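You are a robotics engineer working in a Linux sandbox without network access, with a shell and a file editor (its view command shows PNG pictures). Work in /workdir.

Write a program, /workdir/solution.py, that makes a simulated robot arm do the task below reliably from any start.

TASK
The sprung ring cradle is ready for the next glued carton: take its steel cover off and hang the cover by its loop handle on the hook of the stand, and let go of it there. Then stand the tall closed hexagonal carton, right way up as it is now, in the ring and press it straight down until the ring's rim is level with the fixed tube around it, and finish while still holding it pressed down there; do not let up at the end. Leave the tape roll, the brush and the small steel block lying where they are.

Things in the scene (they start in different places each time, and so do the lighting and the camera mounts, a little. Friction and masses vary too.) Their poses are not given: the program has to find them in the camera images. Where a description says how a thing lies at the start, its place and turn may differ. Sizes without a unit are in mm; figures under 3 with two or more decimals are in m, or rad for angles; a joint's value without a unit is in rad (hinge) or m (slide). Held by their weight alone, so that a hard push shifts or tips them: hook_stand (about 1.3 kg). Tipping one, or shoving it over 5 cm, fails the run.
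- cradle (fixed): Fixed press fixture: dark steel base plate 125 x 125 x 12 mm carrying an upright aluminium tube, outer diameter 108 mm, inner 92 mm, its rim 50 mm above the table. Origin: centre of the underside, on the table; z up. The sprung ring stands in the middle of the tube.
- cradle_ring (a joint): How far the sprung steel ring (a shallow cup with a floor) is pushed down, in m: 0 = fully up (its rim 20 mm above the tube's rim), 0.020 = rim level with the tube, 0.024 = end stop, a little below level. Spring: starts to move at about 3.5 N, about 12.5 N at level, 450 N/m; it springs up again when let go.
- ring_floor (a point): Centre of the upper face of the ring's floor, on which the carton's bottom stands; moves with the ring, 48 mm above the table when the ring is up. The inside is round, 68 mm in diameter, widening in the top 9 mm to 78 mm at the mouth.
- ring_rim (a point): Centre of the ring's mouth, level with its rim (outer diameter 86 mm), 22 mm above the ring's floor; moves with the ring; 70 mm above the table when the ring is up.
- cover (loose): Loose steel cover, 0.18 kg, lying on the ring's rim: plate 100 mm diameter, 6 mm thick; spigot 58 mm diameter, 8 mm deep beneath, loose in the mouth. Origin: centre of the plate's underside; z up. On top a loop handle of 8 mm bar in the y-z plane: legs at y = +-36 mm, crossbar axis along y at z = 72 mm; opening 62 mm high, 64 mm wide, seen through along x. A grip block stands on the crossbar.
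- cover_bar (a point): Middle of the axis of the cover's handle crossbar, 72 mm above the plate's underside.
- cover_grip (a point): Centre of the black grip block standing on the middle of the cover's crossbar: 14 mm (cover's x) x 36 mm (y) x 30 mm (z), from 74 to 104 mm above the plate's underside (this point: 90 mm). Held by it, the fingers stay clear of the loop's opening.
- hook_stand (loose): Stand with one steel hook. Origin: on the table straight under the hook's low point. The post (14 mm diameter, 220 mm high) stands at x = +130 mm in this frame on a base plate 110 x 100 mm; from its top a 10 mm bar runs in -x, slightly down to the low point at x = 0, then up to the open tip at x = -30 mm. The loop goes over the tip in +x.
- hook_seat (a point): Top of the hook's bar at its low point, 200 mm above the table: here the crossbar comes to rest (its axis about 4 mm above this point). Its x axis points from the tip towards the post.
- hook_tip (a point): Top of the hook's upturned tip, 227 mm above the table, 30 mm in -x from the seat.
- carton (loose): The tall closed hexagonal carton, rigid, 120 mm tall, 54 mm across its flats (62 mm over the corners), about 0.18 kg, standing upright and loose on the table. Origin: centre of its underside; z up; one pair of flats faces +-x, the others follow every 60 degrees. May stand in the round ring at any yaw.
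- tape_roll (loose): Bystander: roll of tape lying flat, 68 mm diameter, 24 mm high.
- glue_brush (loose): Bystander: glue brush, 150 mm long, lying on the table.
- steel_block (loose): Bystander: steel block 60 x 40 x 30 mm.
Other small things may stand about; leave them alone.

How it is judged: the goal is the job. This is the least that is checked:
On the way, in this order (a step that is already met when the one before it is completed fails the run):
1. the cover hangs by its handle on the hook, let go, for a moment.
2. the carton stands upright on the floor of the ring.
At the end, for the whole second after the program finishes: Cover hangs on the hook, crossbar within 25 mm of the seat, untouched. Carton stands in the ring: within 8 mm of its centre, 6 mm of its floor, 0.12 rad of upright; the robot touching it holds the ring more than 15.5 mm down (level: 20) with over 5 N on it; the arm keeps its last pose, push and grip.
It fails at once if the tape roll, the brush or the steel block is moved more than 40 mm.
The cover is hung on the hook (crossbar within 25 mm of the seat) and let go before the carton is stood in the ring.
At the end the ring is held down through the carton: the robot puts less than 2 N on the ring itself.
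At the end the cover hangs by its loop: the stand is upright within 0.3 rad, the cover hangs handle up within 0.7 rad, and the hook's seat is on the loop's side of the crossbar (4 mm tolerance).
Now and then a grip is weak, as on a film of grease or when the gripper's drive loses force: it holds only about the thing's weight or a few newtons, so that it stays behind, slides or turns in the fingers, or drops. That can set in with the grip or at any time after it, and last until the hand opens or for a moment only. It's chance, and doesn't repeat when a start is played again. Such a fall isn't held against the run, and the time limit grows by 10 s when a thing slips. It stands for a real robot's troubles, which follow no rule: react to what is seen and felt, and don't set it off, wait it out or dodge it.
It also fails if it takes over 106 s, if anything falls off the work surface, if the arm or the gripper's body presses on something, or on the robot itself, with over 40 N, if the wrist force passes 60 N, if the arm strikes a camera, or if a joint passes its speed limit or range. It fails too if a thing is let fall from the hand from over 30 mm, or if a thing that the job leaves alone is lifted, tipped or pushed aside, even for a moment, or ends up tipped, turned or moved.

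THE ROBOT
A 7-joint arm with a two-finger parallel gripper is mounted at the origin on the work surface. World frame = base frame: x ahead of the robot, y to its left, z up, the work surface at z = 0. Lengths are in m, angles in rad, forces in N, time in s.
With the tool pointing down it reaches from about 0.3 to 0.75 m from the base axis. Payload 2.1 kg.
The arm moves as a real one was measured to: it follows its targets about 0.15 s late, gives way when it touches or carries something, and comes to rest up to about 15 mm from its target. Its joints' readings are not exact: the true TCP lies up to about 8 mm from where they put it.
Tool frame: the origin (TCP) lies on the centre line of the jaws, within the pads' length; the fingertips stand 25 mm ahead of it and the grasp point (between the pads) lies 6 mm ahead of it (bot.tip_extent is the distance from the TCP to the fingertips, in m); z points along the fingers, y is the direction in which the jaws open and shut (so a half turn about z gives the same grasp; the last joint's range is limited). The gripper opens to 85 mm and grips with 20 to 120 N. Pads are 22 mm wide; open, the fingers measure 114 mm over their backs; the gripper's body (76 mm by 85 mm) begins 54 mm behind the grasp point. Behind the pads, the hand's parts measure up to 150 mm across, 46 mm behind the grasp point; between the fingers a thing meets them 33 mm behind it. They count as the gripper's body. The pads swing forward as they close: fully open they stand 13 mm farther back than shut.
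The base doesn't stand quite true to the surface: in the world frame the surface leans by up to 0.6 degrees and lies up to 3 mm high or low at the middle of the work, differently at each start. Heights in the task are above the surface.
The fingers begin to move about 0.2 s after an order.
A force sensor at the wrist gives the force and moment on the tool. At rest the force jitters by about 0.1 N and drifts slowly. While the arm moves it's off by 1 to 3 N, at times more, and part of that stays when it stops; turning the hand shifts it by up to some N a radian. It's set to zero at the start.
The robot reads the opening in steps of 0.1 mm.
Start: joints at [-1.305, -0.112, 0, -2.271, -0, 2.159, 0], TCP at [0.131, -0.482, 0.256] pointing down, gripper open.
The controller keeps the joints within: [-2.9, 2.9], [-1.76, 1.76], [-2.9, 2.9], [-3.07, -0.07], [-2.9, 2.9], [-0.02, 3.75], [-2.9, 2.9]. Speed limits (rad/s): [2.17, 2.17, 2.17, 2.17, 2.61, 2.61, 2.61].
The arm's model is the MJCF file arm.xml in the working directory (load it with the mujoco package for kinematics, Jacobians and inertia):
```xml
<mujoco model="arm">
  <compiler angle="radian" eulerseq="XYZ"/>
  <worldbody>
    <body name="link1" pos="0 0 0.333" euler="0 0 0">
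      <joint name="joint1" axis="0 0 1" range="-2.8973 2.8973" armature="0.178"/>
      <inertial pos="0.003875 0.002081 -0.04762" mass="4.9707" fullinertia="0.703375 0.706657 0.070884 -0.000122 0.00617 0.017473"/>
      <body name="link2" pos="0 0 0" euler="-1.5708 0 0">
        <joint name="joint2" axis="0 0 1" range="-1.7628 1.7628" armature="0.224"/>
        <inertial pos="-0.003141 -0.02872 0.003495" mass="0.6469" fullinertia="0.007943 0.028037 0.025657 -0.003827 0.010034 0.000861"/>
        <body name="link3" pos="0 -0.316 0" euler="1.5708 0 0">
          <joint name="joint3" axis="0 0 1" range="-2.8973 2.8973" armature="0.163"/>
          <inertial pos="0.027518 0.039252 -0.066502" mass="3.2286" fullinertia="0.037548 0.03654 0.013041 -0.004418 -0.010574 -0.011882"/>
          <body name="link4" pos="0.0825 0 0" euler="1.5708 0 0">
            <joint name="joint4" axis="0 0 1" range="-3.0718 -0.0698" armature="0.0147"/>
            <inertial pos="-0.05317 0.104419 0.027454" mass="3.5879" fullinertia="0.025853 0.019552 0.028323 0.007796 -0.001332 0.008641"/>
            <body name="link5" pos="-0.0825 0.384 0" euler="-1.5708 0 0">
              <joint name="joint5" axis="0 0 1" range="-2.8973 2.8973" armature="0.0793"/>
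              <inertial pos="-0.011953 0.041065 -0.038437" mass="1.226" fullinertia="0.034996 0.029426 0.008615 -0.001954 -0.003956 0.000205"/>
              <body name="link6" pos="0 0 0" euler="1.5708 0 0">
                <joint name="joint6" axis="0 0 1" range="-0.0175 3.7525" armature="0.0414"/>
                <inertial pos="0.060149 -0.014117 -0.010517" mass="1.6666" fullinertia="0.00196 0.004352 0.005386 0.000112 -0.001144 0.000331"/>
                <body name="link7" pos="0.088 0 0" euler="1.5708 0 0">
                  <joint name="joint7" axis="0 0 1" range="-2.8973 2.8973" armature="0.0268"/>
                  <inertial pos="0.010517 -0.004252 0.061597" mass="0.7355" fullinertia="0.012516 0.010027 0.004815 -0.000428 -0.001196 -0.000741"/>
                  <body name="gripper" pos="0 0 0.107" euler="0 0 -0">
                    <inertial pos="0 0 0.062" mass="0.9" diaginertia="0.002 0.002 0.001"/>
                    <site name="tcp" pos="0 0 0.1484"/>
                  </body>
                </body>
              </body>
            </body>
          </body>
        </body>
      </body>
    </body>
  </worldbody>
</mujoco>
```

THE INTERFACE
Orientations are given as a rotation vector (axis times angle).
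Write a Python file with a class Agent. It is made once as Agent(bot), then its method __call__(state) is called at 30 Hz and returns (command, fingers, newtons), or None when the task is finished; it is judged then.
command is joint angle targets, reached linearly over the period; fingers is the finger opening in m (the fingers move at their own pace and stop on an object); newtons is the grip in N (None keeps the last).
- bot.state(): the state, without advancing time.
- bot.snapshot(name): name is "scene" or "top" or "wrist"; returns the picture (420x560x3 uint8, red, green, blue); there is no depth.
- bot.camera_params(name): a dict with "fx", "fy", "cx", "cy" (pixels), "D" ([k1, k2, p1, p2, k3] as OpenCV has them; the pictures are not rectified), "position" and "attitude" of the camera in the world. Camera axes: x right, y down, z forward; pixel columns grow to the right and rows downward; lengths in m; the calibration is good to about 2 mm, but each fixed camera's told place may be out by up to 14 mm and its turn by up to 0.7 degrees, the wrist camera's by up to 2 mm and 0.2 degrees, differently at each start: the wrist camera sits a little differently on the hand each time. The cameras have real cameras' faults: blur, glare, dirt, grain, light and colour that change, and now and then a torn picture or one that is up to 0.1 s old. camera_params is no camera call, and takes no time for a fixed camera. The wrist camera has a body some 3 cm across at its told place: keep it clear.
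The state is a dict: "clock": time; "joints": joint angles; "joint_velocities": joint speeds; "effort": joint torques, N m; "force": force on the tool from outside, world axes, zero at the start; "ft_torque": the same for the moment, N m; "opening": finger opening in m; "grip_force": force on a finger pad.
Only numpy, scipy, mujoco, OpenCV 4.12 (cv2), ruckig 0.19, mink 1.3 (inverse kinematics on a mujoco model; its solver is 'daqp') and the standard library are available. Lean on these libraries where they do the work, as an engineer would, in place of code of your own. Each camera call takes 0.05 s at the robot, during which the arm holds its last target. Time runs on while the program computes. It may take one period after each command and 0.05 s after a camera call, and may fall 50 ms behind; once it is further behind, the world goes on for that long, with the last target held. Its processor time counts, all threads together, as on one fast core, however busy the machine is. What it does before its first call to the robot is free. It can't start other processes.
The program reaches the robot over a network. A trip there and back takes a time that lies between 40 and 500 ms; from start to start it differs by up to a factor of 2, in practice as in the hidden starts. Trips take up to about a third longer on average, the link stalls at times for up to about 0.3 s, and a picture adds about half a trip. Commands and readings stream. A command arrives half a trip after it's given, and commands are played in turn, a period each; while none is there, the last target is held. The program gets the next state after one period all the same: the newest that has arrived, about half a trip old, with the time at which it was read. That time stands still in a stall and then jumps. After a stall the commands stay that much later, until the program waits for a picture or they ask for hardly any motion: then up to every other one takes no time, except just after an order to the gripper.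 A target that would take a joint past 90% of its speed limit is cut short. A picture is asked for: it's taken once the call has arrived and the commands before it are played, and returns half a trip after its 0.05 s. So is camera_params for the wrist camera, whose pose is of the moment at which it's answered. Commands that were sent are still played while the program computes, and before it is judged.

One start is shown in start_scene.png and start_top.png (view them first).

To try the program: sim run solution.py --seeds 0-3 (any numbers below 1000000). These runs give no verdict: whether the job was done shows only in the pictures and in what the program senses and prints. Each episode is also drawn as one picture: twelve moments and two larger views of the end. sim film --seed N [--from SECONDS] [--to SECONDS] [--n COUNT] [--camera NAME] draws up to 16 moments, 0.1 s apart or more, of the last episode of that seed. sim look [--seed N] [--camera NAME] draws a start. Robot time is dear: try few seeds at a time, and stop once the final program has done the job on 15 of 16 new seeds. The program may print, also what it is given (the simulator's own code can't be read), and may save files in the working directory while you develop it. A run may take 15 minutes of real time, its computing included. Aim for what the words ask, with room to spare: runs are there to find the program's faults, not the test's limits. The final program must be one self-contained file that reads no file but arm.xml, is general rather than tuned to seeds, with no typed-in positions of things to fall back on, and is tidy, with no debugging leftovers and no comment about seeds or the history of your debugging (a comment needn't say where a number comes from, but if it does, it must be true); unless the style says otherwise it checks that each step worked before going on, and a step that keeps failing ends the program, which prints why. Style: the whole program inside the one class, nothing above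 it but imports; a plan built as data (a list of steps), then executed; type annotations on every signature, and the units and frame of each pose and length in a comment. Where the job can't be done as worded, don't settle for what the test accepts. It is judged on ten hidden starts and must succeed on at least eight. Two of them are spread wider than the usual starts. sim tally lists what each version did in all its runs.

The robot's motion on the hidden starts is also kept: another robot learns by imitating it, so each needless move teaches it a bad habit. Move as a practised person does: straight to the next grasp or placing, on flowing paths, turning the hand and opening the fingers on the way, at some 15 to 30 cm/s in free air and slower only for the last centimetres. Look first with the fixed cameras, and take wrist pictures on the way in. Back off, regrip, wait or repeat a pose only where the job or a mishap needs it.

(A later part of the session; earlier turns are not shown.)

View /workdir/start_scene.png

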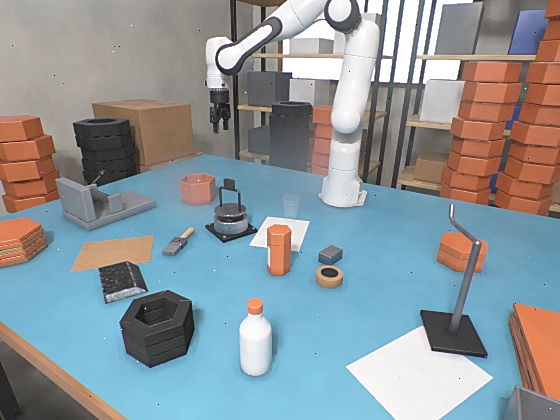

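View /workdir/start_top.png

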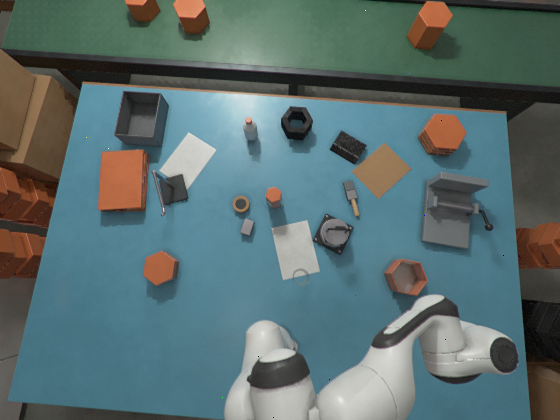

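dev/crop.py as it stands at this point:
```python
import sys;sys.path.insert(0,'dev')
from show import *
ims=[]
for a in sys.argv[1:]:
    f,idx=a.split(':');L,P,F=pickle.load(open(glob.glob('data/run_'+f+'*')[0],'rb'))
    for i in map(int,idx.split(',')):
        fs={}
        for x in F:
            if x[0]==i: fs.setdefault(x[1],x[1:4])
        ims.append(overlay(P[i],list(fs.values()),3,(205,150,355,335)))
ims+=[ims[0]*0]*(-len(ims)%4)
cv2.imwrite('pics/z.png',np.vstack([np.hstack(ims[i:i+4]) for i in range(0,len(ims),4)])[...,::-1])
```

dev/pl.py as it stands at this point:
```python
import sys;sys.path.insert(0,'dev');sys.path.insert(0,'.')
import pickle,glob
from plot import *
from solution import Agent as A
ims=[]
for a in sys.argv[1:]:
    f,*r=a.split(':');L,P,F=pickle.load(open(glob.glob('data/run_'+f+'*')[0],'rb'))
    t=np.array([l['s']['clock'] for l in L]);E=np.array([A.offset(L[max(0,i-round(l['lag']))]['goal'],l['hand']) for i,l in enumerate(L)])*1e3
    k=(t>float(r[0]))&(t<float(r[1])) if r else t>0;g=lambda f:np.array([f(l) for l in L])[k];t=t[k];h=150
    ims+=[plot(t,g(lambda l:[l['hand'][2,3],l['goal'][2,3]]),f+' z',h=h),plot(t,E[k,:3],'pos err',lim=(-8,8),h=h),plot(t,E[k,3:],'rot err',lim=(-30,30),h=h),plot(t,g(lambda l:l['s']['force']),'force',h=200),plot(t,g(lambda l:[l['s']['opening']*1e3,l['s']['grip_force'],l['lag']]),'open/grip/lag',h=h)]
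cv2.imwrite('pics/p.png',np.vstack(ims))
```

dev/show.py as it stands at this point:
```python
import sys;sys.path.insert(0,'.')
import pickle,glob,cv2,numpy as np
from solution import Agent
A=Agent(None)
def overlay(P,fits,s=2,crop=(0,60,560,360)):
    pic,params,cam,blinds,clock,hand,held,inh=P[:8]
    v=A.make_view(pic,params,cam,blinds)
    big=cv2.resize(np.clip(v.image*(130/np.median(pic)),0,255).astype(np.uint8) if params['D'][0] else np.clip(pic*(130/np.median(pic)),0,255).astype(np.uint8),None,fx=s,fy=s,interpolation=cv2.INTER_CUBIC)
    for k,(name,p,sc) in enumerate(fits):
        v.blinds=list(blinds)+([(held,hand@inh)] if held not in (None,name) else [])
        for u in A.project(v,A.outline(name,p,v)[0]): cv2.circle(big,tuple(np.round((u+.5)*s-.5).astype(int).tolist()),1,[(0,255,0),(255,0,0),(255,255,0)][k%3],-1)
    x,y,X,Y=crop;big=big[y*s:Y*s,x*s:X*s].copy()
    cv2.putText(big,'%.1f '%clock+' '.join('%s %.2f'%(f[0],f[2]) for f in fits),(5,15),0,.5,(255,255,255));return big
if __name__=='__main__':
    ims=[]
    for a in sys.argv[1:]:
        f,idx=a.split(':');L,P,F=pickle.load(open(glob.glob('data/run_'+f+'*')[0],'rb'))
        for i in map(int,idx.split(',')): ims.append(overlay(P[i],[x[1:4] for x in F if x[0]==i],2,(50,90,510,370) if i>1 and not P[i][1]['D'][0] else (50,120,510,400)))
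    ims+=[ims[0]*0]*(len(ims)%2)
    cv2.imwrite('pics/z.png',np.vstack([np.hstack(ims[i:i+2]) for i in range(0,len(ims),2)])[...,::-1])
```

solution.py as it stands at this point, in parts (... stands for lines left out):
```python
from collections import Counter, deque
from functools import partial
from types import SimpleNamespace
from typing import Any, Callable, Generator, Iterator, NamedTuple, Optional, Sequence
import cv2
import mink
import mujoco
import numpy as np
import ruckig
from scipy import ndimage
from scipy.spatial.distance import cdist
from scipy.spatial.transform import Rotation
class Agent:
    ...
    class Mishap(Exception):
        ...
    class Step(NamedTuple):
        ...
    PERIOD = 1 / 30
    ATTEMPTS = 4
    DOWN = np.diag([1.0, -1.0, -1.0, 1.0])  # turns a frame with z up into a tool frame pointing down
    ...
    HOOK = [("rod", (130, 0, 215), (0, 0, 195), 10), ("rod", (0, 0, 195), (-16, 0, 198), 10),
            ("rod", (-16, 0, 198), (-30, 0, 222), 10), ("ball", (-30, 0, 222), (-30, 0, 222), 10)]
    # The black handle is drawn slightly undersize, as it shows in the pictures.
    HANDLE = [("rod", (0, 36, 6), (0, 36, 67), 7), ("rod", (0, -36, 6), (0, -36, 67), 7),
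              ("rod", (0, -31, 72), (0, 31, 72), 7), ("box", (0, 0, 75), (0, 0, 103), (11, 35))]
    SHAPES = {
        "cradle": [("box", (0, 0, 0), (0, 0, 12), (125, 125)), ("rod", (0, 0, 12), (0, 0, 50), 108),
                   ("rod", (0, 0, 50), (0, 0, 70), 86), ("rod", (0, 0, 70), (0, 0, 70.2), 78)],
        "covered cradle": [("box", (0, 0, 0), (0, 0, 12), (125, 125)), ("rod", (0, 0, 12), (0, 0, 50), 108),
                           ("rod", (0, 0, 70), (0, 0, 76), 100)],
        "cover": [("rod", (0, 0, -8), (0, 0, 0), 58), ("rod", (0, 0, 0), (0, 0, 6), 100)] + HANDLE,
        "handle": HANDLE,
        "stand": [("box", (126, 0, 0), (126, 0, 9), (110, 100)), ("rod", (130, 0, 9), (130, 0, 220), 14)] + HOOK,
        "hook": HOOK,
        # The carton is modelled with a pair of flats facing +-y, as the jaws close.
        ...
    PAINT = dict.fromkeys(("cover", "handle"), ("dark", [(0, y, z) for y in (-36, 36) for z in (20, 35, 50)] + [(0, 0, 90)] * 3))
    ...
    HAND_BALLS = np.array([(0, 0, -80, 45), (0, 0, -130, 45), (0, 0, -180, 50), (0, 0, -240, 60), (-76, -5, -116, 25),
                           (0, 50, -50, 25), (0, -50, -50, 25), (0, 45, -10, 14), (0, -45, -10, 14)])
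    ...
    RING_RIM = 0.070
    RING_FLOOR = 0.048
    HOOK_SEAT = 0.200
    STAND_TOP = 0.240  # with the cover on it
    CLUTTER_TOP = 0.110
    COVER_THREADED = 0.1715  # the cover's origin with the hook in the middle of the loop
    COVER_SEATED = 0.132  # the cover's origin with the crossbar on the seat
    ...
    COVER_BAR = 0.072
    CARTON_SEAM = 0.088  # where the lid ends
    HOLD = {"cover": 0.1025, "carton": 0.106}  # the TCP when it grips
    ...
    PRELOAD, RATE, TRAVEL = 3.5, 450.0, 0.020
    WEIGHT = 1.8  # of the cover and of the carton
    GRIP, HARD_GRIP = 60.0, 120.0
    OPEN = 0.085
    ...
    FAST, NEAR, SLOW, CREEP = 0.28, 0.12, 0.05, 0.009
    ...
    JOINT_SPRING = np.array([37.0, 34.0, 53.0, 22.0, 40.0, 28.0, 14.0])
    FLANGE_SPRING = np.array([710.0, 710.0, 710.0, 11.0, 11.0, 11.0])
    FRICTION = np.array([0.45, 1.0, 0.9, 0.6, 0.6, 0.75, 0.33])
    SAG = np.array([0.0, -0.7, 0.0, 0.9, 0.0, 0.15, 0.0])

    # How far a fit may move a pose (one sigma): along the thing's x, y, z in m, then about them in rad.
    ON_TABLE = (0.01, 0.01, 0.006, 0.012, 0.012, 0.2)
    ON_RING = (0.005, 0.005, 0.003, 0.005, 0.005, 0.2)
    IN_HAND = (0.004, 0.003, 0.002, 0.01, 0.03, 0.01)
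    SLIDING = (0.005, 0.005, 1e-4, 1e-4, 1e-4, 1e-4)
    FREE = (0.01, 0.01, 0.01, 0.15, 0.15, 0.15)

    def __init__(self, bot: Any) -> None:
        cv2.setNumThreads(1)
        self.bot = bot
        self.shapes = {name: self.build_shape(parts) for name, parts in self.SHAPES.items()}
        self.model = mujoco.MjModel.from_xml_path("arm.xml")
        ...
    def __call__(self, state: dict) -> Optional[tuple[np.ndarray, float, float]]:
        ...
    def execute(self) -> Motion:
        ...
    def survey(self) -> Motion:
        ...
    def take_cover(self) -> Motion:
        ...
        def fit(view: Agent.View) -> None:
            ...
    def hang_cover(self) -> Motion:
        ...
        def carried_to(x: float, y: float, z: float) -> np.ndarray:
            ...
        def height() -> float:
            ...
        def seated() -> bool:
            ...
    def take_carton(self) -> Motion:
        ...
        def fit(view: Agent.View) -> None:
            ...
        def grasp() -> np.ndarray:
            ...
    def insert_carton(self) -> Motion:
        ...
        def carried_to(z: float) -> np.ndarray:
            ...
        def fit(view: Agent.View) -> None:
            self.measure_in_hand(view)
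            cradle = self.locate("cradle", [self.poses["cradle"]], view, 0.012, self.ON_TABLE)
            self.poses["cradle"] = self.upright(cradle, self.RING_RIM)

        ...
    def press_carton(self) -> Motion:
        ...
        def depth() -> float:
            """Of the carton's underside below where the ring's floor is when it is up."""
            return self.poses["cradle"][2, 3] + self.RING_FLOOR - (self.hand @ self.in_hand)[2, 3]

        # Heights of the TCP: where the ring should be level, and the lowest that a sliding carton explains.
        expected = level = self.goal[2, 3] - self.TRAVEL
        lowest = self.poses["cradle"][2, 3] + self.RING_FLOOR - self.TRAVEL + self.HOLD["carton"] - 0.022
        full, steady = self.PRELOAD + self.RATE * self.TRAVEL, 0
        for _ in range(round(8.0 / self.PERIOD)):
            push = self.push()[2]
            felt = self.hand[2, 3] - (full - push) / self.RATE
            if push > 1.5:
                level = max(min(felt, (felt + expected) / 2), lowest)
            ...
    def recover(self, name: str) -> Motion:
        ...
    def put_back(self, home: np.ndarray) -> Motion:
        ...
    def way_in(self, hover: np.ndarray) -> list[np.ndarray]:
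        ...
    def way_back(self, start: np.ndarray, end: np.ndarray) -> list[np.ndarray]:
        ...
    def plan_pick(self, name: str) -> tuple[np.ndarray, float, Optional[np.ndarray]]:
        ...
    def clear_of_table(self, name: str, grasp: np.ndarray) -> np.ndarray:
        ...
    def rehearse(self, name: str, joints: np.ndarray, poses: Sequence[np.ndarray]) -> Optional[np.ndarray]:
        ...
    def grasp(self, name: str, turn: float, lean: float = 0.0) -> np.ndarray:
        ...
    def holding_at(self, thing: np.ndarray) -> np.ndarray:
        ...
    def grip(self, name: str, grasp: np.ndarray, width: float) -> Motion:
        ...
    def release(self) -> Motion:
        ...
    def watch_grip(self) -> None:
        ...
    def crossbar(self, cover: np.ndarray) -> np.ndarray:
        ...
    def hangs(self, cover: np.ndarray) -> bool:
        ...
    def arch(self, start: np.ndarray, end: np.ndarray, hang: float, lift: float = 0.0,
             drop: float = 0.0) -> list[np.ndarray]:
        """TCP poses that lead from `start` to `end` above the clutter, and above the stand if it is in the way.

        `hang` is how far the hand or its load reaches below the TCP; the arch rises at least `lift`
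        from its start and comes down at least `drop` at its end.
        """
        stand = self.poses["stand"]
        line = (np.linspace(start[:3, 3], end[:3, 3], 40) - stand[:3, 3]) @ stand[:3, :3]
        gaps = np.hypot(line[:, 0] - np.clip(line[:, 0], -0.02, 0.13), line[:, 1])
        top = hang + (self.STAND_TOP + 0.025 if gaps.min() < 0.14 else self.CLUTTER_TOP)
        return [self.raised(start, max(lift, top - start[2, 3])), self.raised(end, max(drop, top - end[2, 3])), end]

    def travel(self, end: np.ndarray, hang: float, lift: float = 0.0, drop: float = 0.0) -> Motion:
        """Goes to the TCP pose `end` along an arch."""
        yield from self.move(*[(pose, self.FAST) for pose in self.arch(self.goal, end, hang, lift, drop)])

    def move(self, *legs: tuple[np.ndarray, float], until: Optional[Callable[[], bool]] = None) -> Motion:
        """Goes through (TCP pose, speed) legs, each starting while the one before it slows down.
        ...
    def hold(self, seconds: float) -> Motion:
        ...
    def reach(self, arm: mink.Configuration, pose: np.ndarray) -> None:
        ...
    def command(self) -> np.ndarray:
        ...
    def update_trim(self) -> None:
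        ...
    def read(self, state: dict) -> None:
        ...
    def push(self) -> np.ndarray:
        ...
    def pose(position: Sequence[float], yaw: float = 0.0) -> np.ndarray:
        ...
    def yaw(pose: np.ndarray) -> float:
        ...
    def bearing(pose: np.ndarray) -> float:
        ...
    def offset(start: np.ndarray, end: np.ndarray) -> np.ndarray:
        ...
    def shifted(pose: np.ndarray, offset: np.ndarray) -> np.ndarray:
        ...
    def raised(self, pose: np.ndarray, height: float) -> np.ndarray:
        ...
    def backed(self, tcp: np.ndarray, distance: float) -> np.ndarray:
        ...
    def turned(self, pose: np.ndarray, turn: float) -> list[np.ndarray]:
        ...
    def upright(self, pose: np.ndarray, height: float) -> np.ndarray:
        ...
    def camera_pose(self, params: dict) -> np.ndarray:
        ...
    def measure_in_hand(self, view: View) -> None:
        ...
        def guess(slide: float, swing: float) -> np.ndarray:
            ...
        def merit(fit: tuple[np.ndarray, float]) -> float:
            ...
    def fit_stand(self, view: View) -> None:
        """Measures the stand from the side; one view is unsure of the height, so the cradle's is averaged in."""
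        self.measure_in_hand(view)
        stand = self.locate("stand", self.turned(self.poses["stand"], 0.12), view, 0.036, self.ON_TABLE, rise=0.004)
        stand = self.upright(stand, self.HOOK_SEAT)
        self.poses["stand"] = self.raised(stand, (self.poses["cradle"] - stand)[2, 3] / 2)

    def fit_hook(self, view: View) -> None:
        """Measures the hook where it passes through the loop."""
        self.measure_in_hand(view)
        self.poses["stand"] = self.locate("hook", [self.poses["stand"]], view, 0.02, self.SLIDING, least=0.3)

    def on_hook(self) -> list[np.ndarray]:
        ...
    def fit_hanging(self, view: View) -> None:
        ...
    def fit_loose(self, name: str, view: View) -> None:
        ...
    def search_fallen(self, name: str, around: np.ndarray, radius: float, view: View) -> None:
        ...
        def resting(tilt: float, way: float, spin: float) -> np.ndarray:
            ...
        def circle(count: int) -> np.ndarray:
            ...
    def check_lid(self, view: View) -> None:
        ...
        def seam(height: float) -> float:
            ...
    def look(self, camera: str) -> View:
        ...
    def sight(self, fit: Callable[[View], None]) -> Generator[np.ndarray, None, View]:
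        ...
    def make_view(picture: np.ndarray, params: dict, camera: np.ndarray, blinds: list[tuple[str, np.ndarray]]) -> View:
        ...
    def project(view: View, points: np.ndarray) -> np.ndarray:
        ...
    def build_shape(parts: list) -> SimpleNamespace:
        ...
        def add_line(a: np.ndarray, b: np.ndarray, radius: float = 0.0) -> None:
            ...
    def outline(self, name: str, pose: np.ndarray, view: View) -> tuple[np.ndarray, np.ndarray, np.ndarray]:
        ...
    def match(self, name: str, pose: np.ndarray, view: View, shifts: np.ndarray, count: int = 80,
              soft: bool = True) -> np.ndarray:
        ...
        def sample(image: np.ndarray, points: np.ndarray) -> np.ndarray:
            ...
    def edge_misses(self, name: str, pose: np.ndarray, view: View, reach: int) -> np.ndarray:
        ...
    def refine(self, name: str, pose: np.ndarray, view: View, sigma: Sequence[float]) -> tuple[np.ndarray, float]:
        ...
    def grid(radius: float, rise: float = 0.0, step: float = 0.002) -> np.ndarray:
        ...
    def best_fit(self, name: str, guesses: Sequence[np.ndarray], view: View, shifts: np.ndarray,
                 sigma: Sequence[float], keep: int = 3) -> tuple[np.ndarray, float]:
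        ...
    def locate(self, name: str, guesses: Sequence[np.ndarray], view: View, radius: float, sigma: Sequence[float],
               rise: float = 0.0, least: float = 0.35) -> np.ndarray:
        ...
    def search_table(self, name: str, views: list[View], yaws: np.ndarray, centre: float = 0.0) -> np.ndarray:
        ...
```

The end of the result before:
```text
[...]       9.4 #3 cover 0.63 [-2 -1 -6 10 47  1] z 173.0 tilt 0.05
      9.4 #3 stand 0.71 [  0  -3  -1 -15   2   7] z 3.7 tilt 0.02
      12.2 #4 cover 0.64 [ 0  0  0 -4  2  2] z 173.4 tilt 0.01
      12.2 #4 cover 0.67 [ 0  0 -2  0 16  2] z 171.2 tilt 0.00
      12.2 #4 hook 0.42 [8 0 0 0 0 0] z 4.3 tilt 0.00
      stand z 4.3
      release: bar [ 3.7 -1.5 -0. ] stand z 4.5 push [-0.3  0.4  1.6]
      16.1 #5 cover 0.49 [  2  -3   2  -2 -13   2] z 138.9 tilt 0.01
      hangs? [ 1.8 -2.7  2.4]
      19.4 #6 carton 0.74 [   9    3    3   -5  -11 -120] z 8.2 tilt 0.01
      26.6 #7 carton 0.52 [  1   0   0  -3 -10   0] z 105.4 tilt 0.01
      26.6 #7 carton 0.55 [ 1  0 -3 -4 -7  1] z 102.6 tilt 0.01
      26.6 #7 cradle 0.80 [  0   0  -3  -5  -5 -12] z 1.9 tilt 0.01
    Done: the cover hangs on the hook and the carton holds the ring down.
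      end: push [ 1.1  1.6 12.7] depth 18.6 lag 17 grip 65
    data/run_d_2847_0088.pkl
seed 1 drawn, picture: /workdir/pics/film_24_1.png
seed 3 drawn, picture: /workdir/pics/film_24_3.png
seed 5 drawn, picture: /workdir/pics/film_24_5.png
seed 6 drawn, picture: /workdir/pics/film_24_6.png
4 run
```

```bash
cd /workdir; python dev/crop.py d_2485:4,5 d_2556:4,5,6,7 d_2522:4,5 d_2847:4,5,6,7; python dev/pl.py d_2556:20:30 d_2847:0:32;  sim film --seed 3 --from 27.5 --to 29.7 --n 4 --camera scene
```

View /workdir/pics/z.png

View /workdir/pics/p.png

```text
picture: /workdir/pics/part_1_3.png
```

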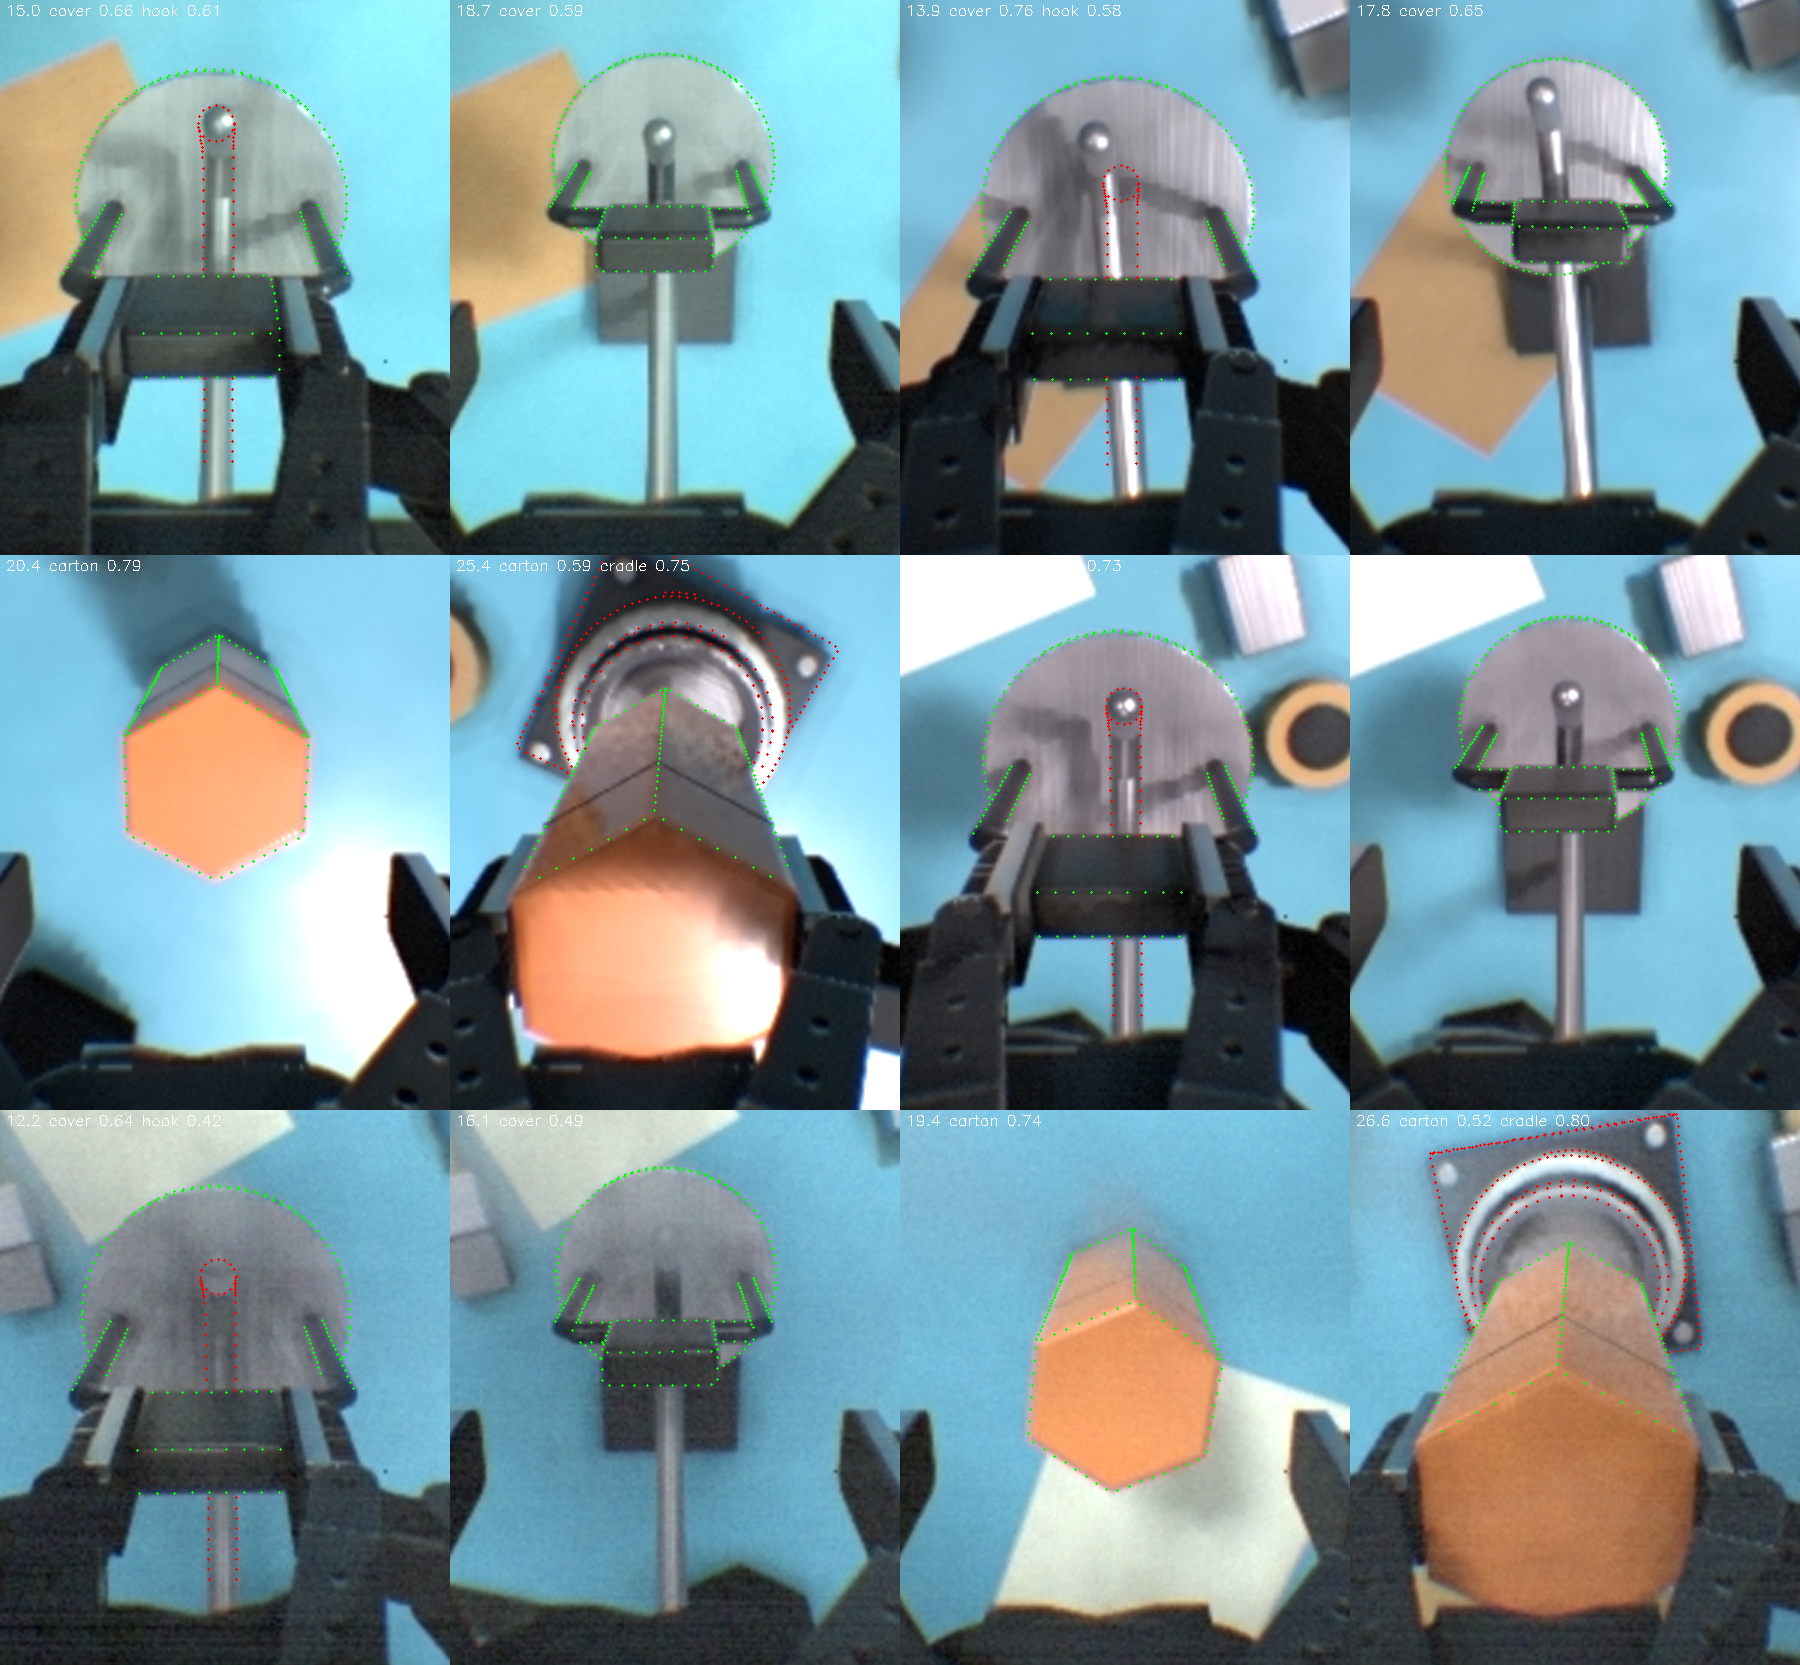

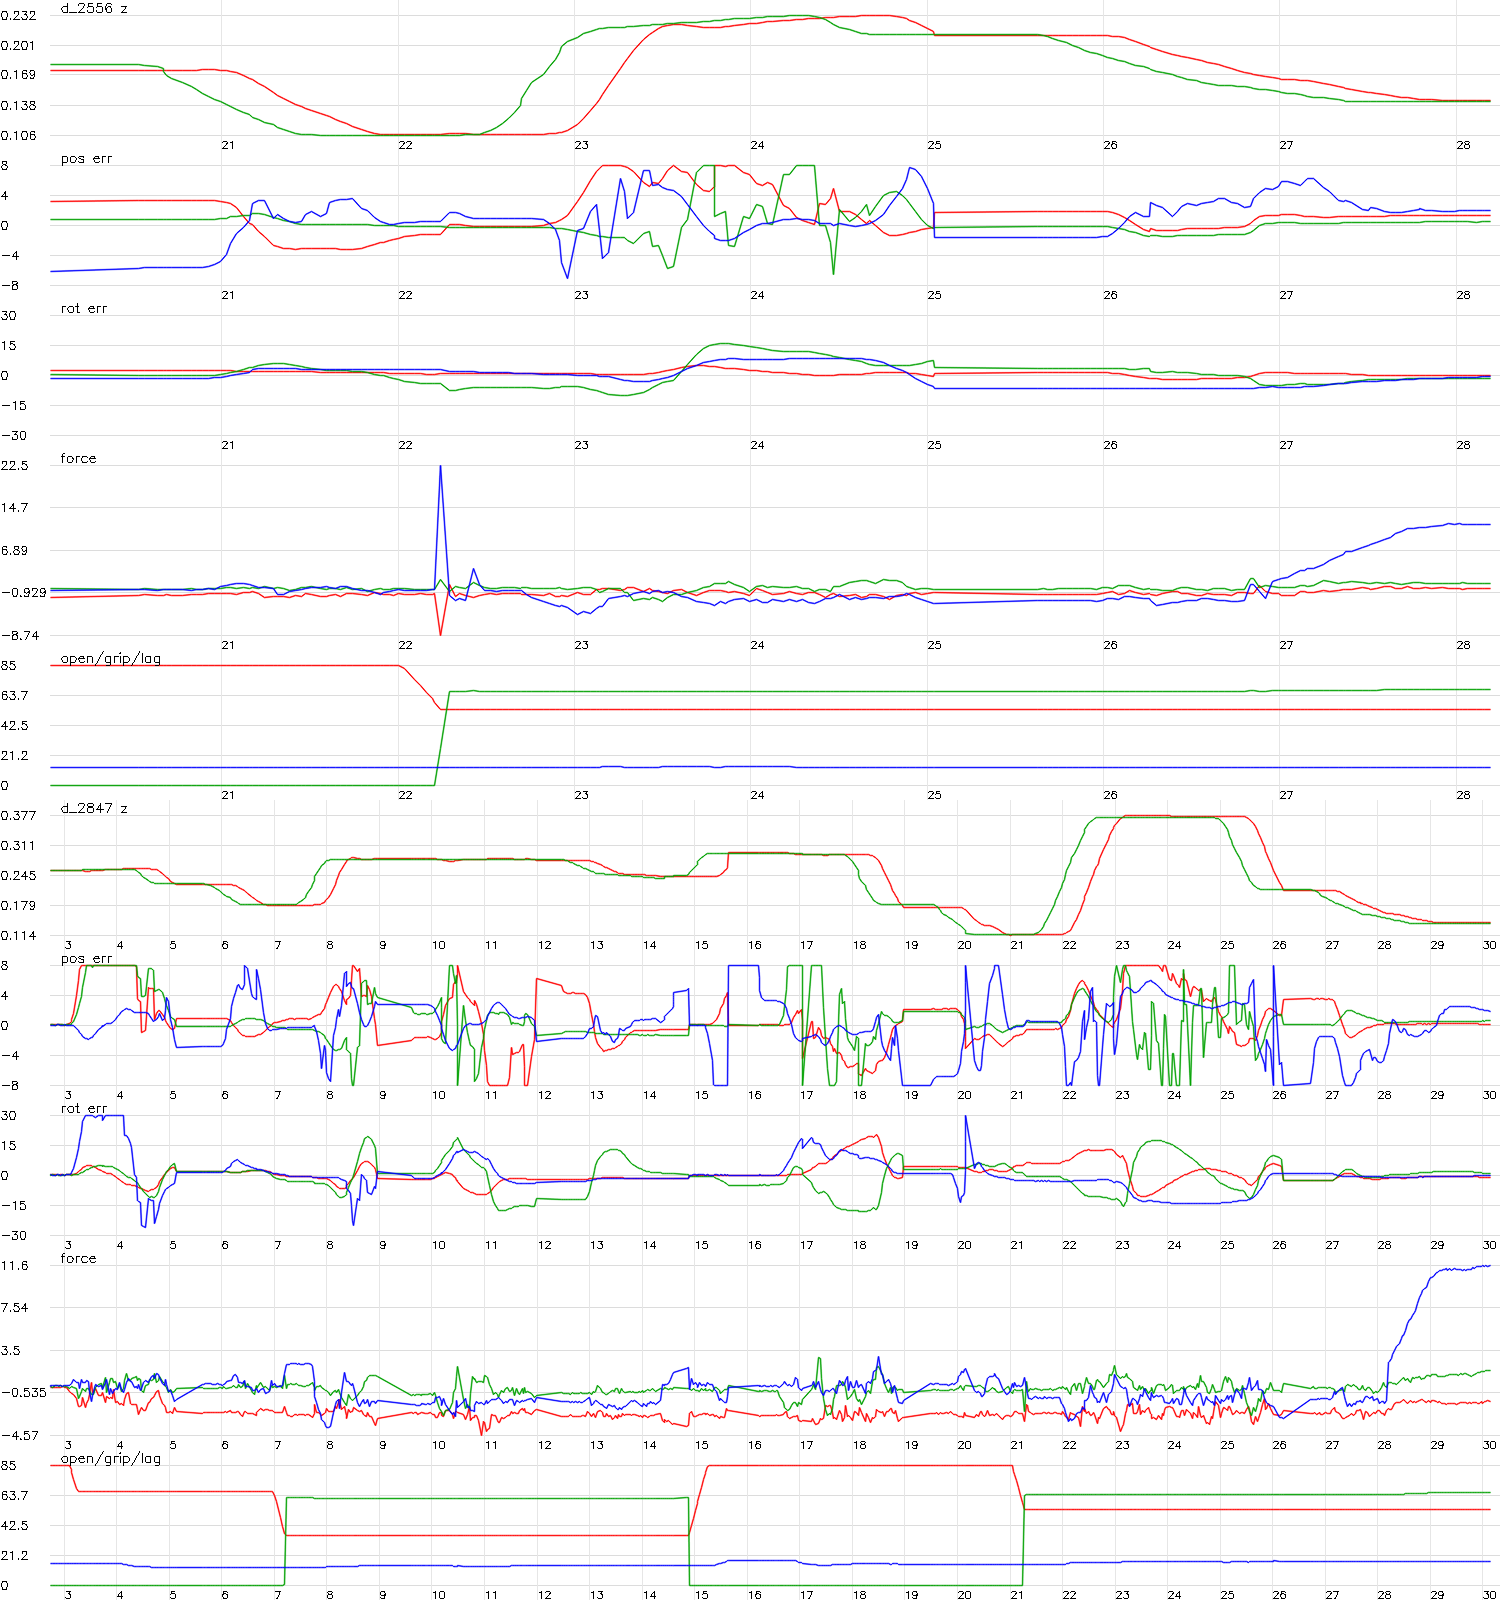

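```bash
cd /workdir; python - <<'E'
exec(open('dev/ed.py').read())
rep('''("rod", (0, 0, 70), (0, 0, 70.2), 78)],''','''("rod", (0, 0, 70), (0, 0, 70.2), 78),
                   ("rod", (0, 0, 50), (0, 0, 50.2), 92)],''')
rep('''    SLIDING = (0.005, 0.005, 1e-4, 1e-4, 1e-4, 1e-4)
''','''    ALIGNED = (0.01, 0.01, 0.006, 0.012, 0.012, 0.01)
    SLIDING = (0.003, 0.005, 1e-4, 1e-4, 1e-4, 0.03)
''')
rep('''            cradle = self.locate("cradle", [self.poses["cradle"]], view, 0.012, self.ON_TABLE)
''','''            guesses = [self.raised(self.poses["cradle"], height) for height in (-0.006, -0.002, 0.002)]
            cradle = self.locate("cradle", guesses, view, 0.012, self.ALIGNED)
''')
rep('''self.turned(self.poses["stand"], 0.12), view, 0.036, self.ON_TABLE, rise=0.004)''','''guesses, view, 0.036, self.ALIGNED)''')
rep('''        stand = self.locate("stand", guesses''','''        guesses = [self.raised(self.poses["stand"], height) for height in (-0.006, 0.0, 0.006)]
        stand = self.locate("stand", guesses''')
rep('''        self.poses["stand"] = self.locate("hook", [self.poses["stand"]], view, 0.02, self.SLIDING, least=0.3)
''','''        stand = self.poses["stand"]
        guesses = [stand @ self.pose([0, y, 0], turn) for y in (-0.012, 0.0, 0.012) for turn in (-0.06, -0.03, 0.0, 0.03, 0.06)]
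        self.poses["stand"] = self.locate("hook", guesses, view, 0.006, self.SLIDING, least=0.25)
''')
rep('level = max(min(felt, (felt + expected) / 2), lowest)','level = max(felt - np.clip((felt - expected) / 2, 0.0, 0.0015), lowest)')
between('        stand = self.poses["stand"]\n        line =','    def travel','''        def at(share: float, height: float) -> np.ndarray:
            pose = self.shifted(start, share * self.offset(start, end))
            return self.raised(pose, max(height - pose[2, 3], 0.0))

        stand, shares = self.poses["stand"], np.linspace(0, 1, 41)
        line = (np.linspace(start[:3, 3], end[:3, 3], len(shares)) - stand[:3, 3]) @ stand[:3, :3]
        near = shares[np.hypot(line[:, 0] - np.clip(line[:, 0], -0.02, 0.13), line[:, 1]) < 0.14]
        over = [at(share, self.STAND_TOP + 0.025 + hang) for share in (near[0], near[-1])] if len(near) else []
        low = self.CLUTTER_TOP + hang
        return [at(0.0, max(start[2, 3] + lift, low)), *over, at(1.0, max(end[2, 3] + drop, low)), end]

''')
save()
E
cat > dev/t12.py <<'E'
import sys;sys.path.insert(0,'dev');sys.path.insert(0,'.')
from show import *
np.set_printoptions(precision=1,suppress=True,linewidth=200,sign='+')
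ims=[]
for f in sorted(glob.glob('data/run_[%s]*'%sys.argv[1])):
    L,P,F=pickle.load(open(f,'rb'));out=f[9:15]
    def setup(i):
        A.hand,A.held,A.in_hand=P[i][5:8];A.poses=dict(P[i][8]);return A.make_view(*P[i][:4])
    for i,name in sorted({x[:2] for x in F}):
        if name=='stand':
            v=setup(i);s0=A.poses['stand'];A.fit_stand(v);st=A.poses['stand'];out+=' stand %s z %.1f'%(A.offset(s0,st)[[0,1,5]]*1e3,st[2,3]*1e3)
            ims.append(overlay(P[i],[('stand',st,0)],2,(50,170,275,355) if A.project(v,st[:3,3])[0]<280 else (285,170,510,355)))
        if name=='hook':
            v=setup(i);A.poses['stand']=st;A.fit_hook(v);h=A.poses['stand'];out+=' hook %s %.2f'%(np.r_[(np.linalg.inv(st)@h)[:2,3],A.offset(st,h)[5]]*1e3,A.match('hook',h,v,np.zeros((1,3)),200,False)[0])
            ims.append(overlay(P[i],[('hook',h,0)],2,(230,150,330,335)))
        if name=='cradle':
            v=setup(i);A.measure_in_hand(v);c=A.poses['cradle'];n=A.locate('cradle',[A.raised(c,z) for z in(-.006,-.002,.002)],v,.012,A.ALIGNED)
            push=np.median([l['s']['force'][2] for l in L[-5:]])-np.median([l['s']['force'][2] for l in L if P[i][4]<l['s']['clock']<P[i][4]+.4])
            e=L[-1]['hand']@A.in_hand;u=A.upright(n,.07)
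            out+=' cradle z %.1f -> %.1f force says %.1f, xy vs end %s'%(c[2,3]*1e3,n[2,3]*1e3,(e[2,3]-.048+(push-3.5)/450)*1e3,(u-e)[:2,3]*1e3)
            ims.append(overlay(P[i],[('cradle',n,0)],2,(220,140,345,325)))
    print(out)
rows=[np.hstack(ims[i:i+6]) for i in range(0,len(ims),6)];w=max(r.shape[1] for r in rows)
cv2.imwrite('pics/z.png',np.vstack([np.pad(r,((0,0),(0,w-r.shape[1]),(0,0))) for r in rows])[...,::-1])
E
python dev/t12.py d
```

View /workdir/pics/z.png

```text
d_2485 stand [-1.4 -8.8 -0.3] z 3.7 hook [-3.3 +1.3 -8.7] 0.63 cradle z 2.7 -> 1.3 force says 3.2, xy vs end [+0.4 +0.7]
d_2522 stand [-3.9 -2.4 +4.4] z -0.5 hook [+3.9 +3.5 +0.8] 0.74 cradle z -1.5 -> -1.1 force says -0.2, xy vs end [+1.2 -0.8]
d_2556 stand [ -3.8 -13.6  -1.6] z -0.0 hook [ +7.4 +12.7 -16.9] 0.59 cradle z 4.1 -> 1.8 force says 12.2, xy vs end [+3. +2.]
d_2847 stand [-1.8 -2.9 +5.2] z 6.3 hook [+4.8 +5.2 +0.1] 0.33 cradle z 5.0 -> 2.1 force says 3.7, xy vs end [-0.3 -0.3]
```

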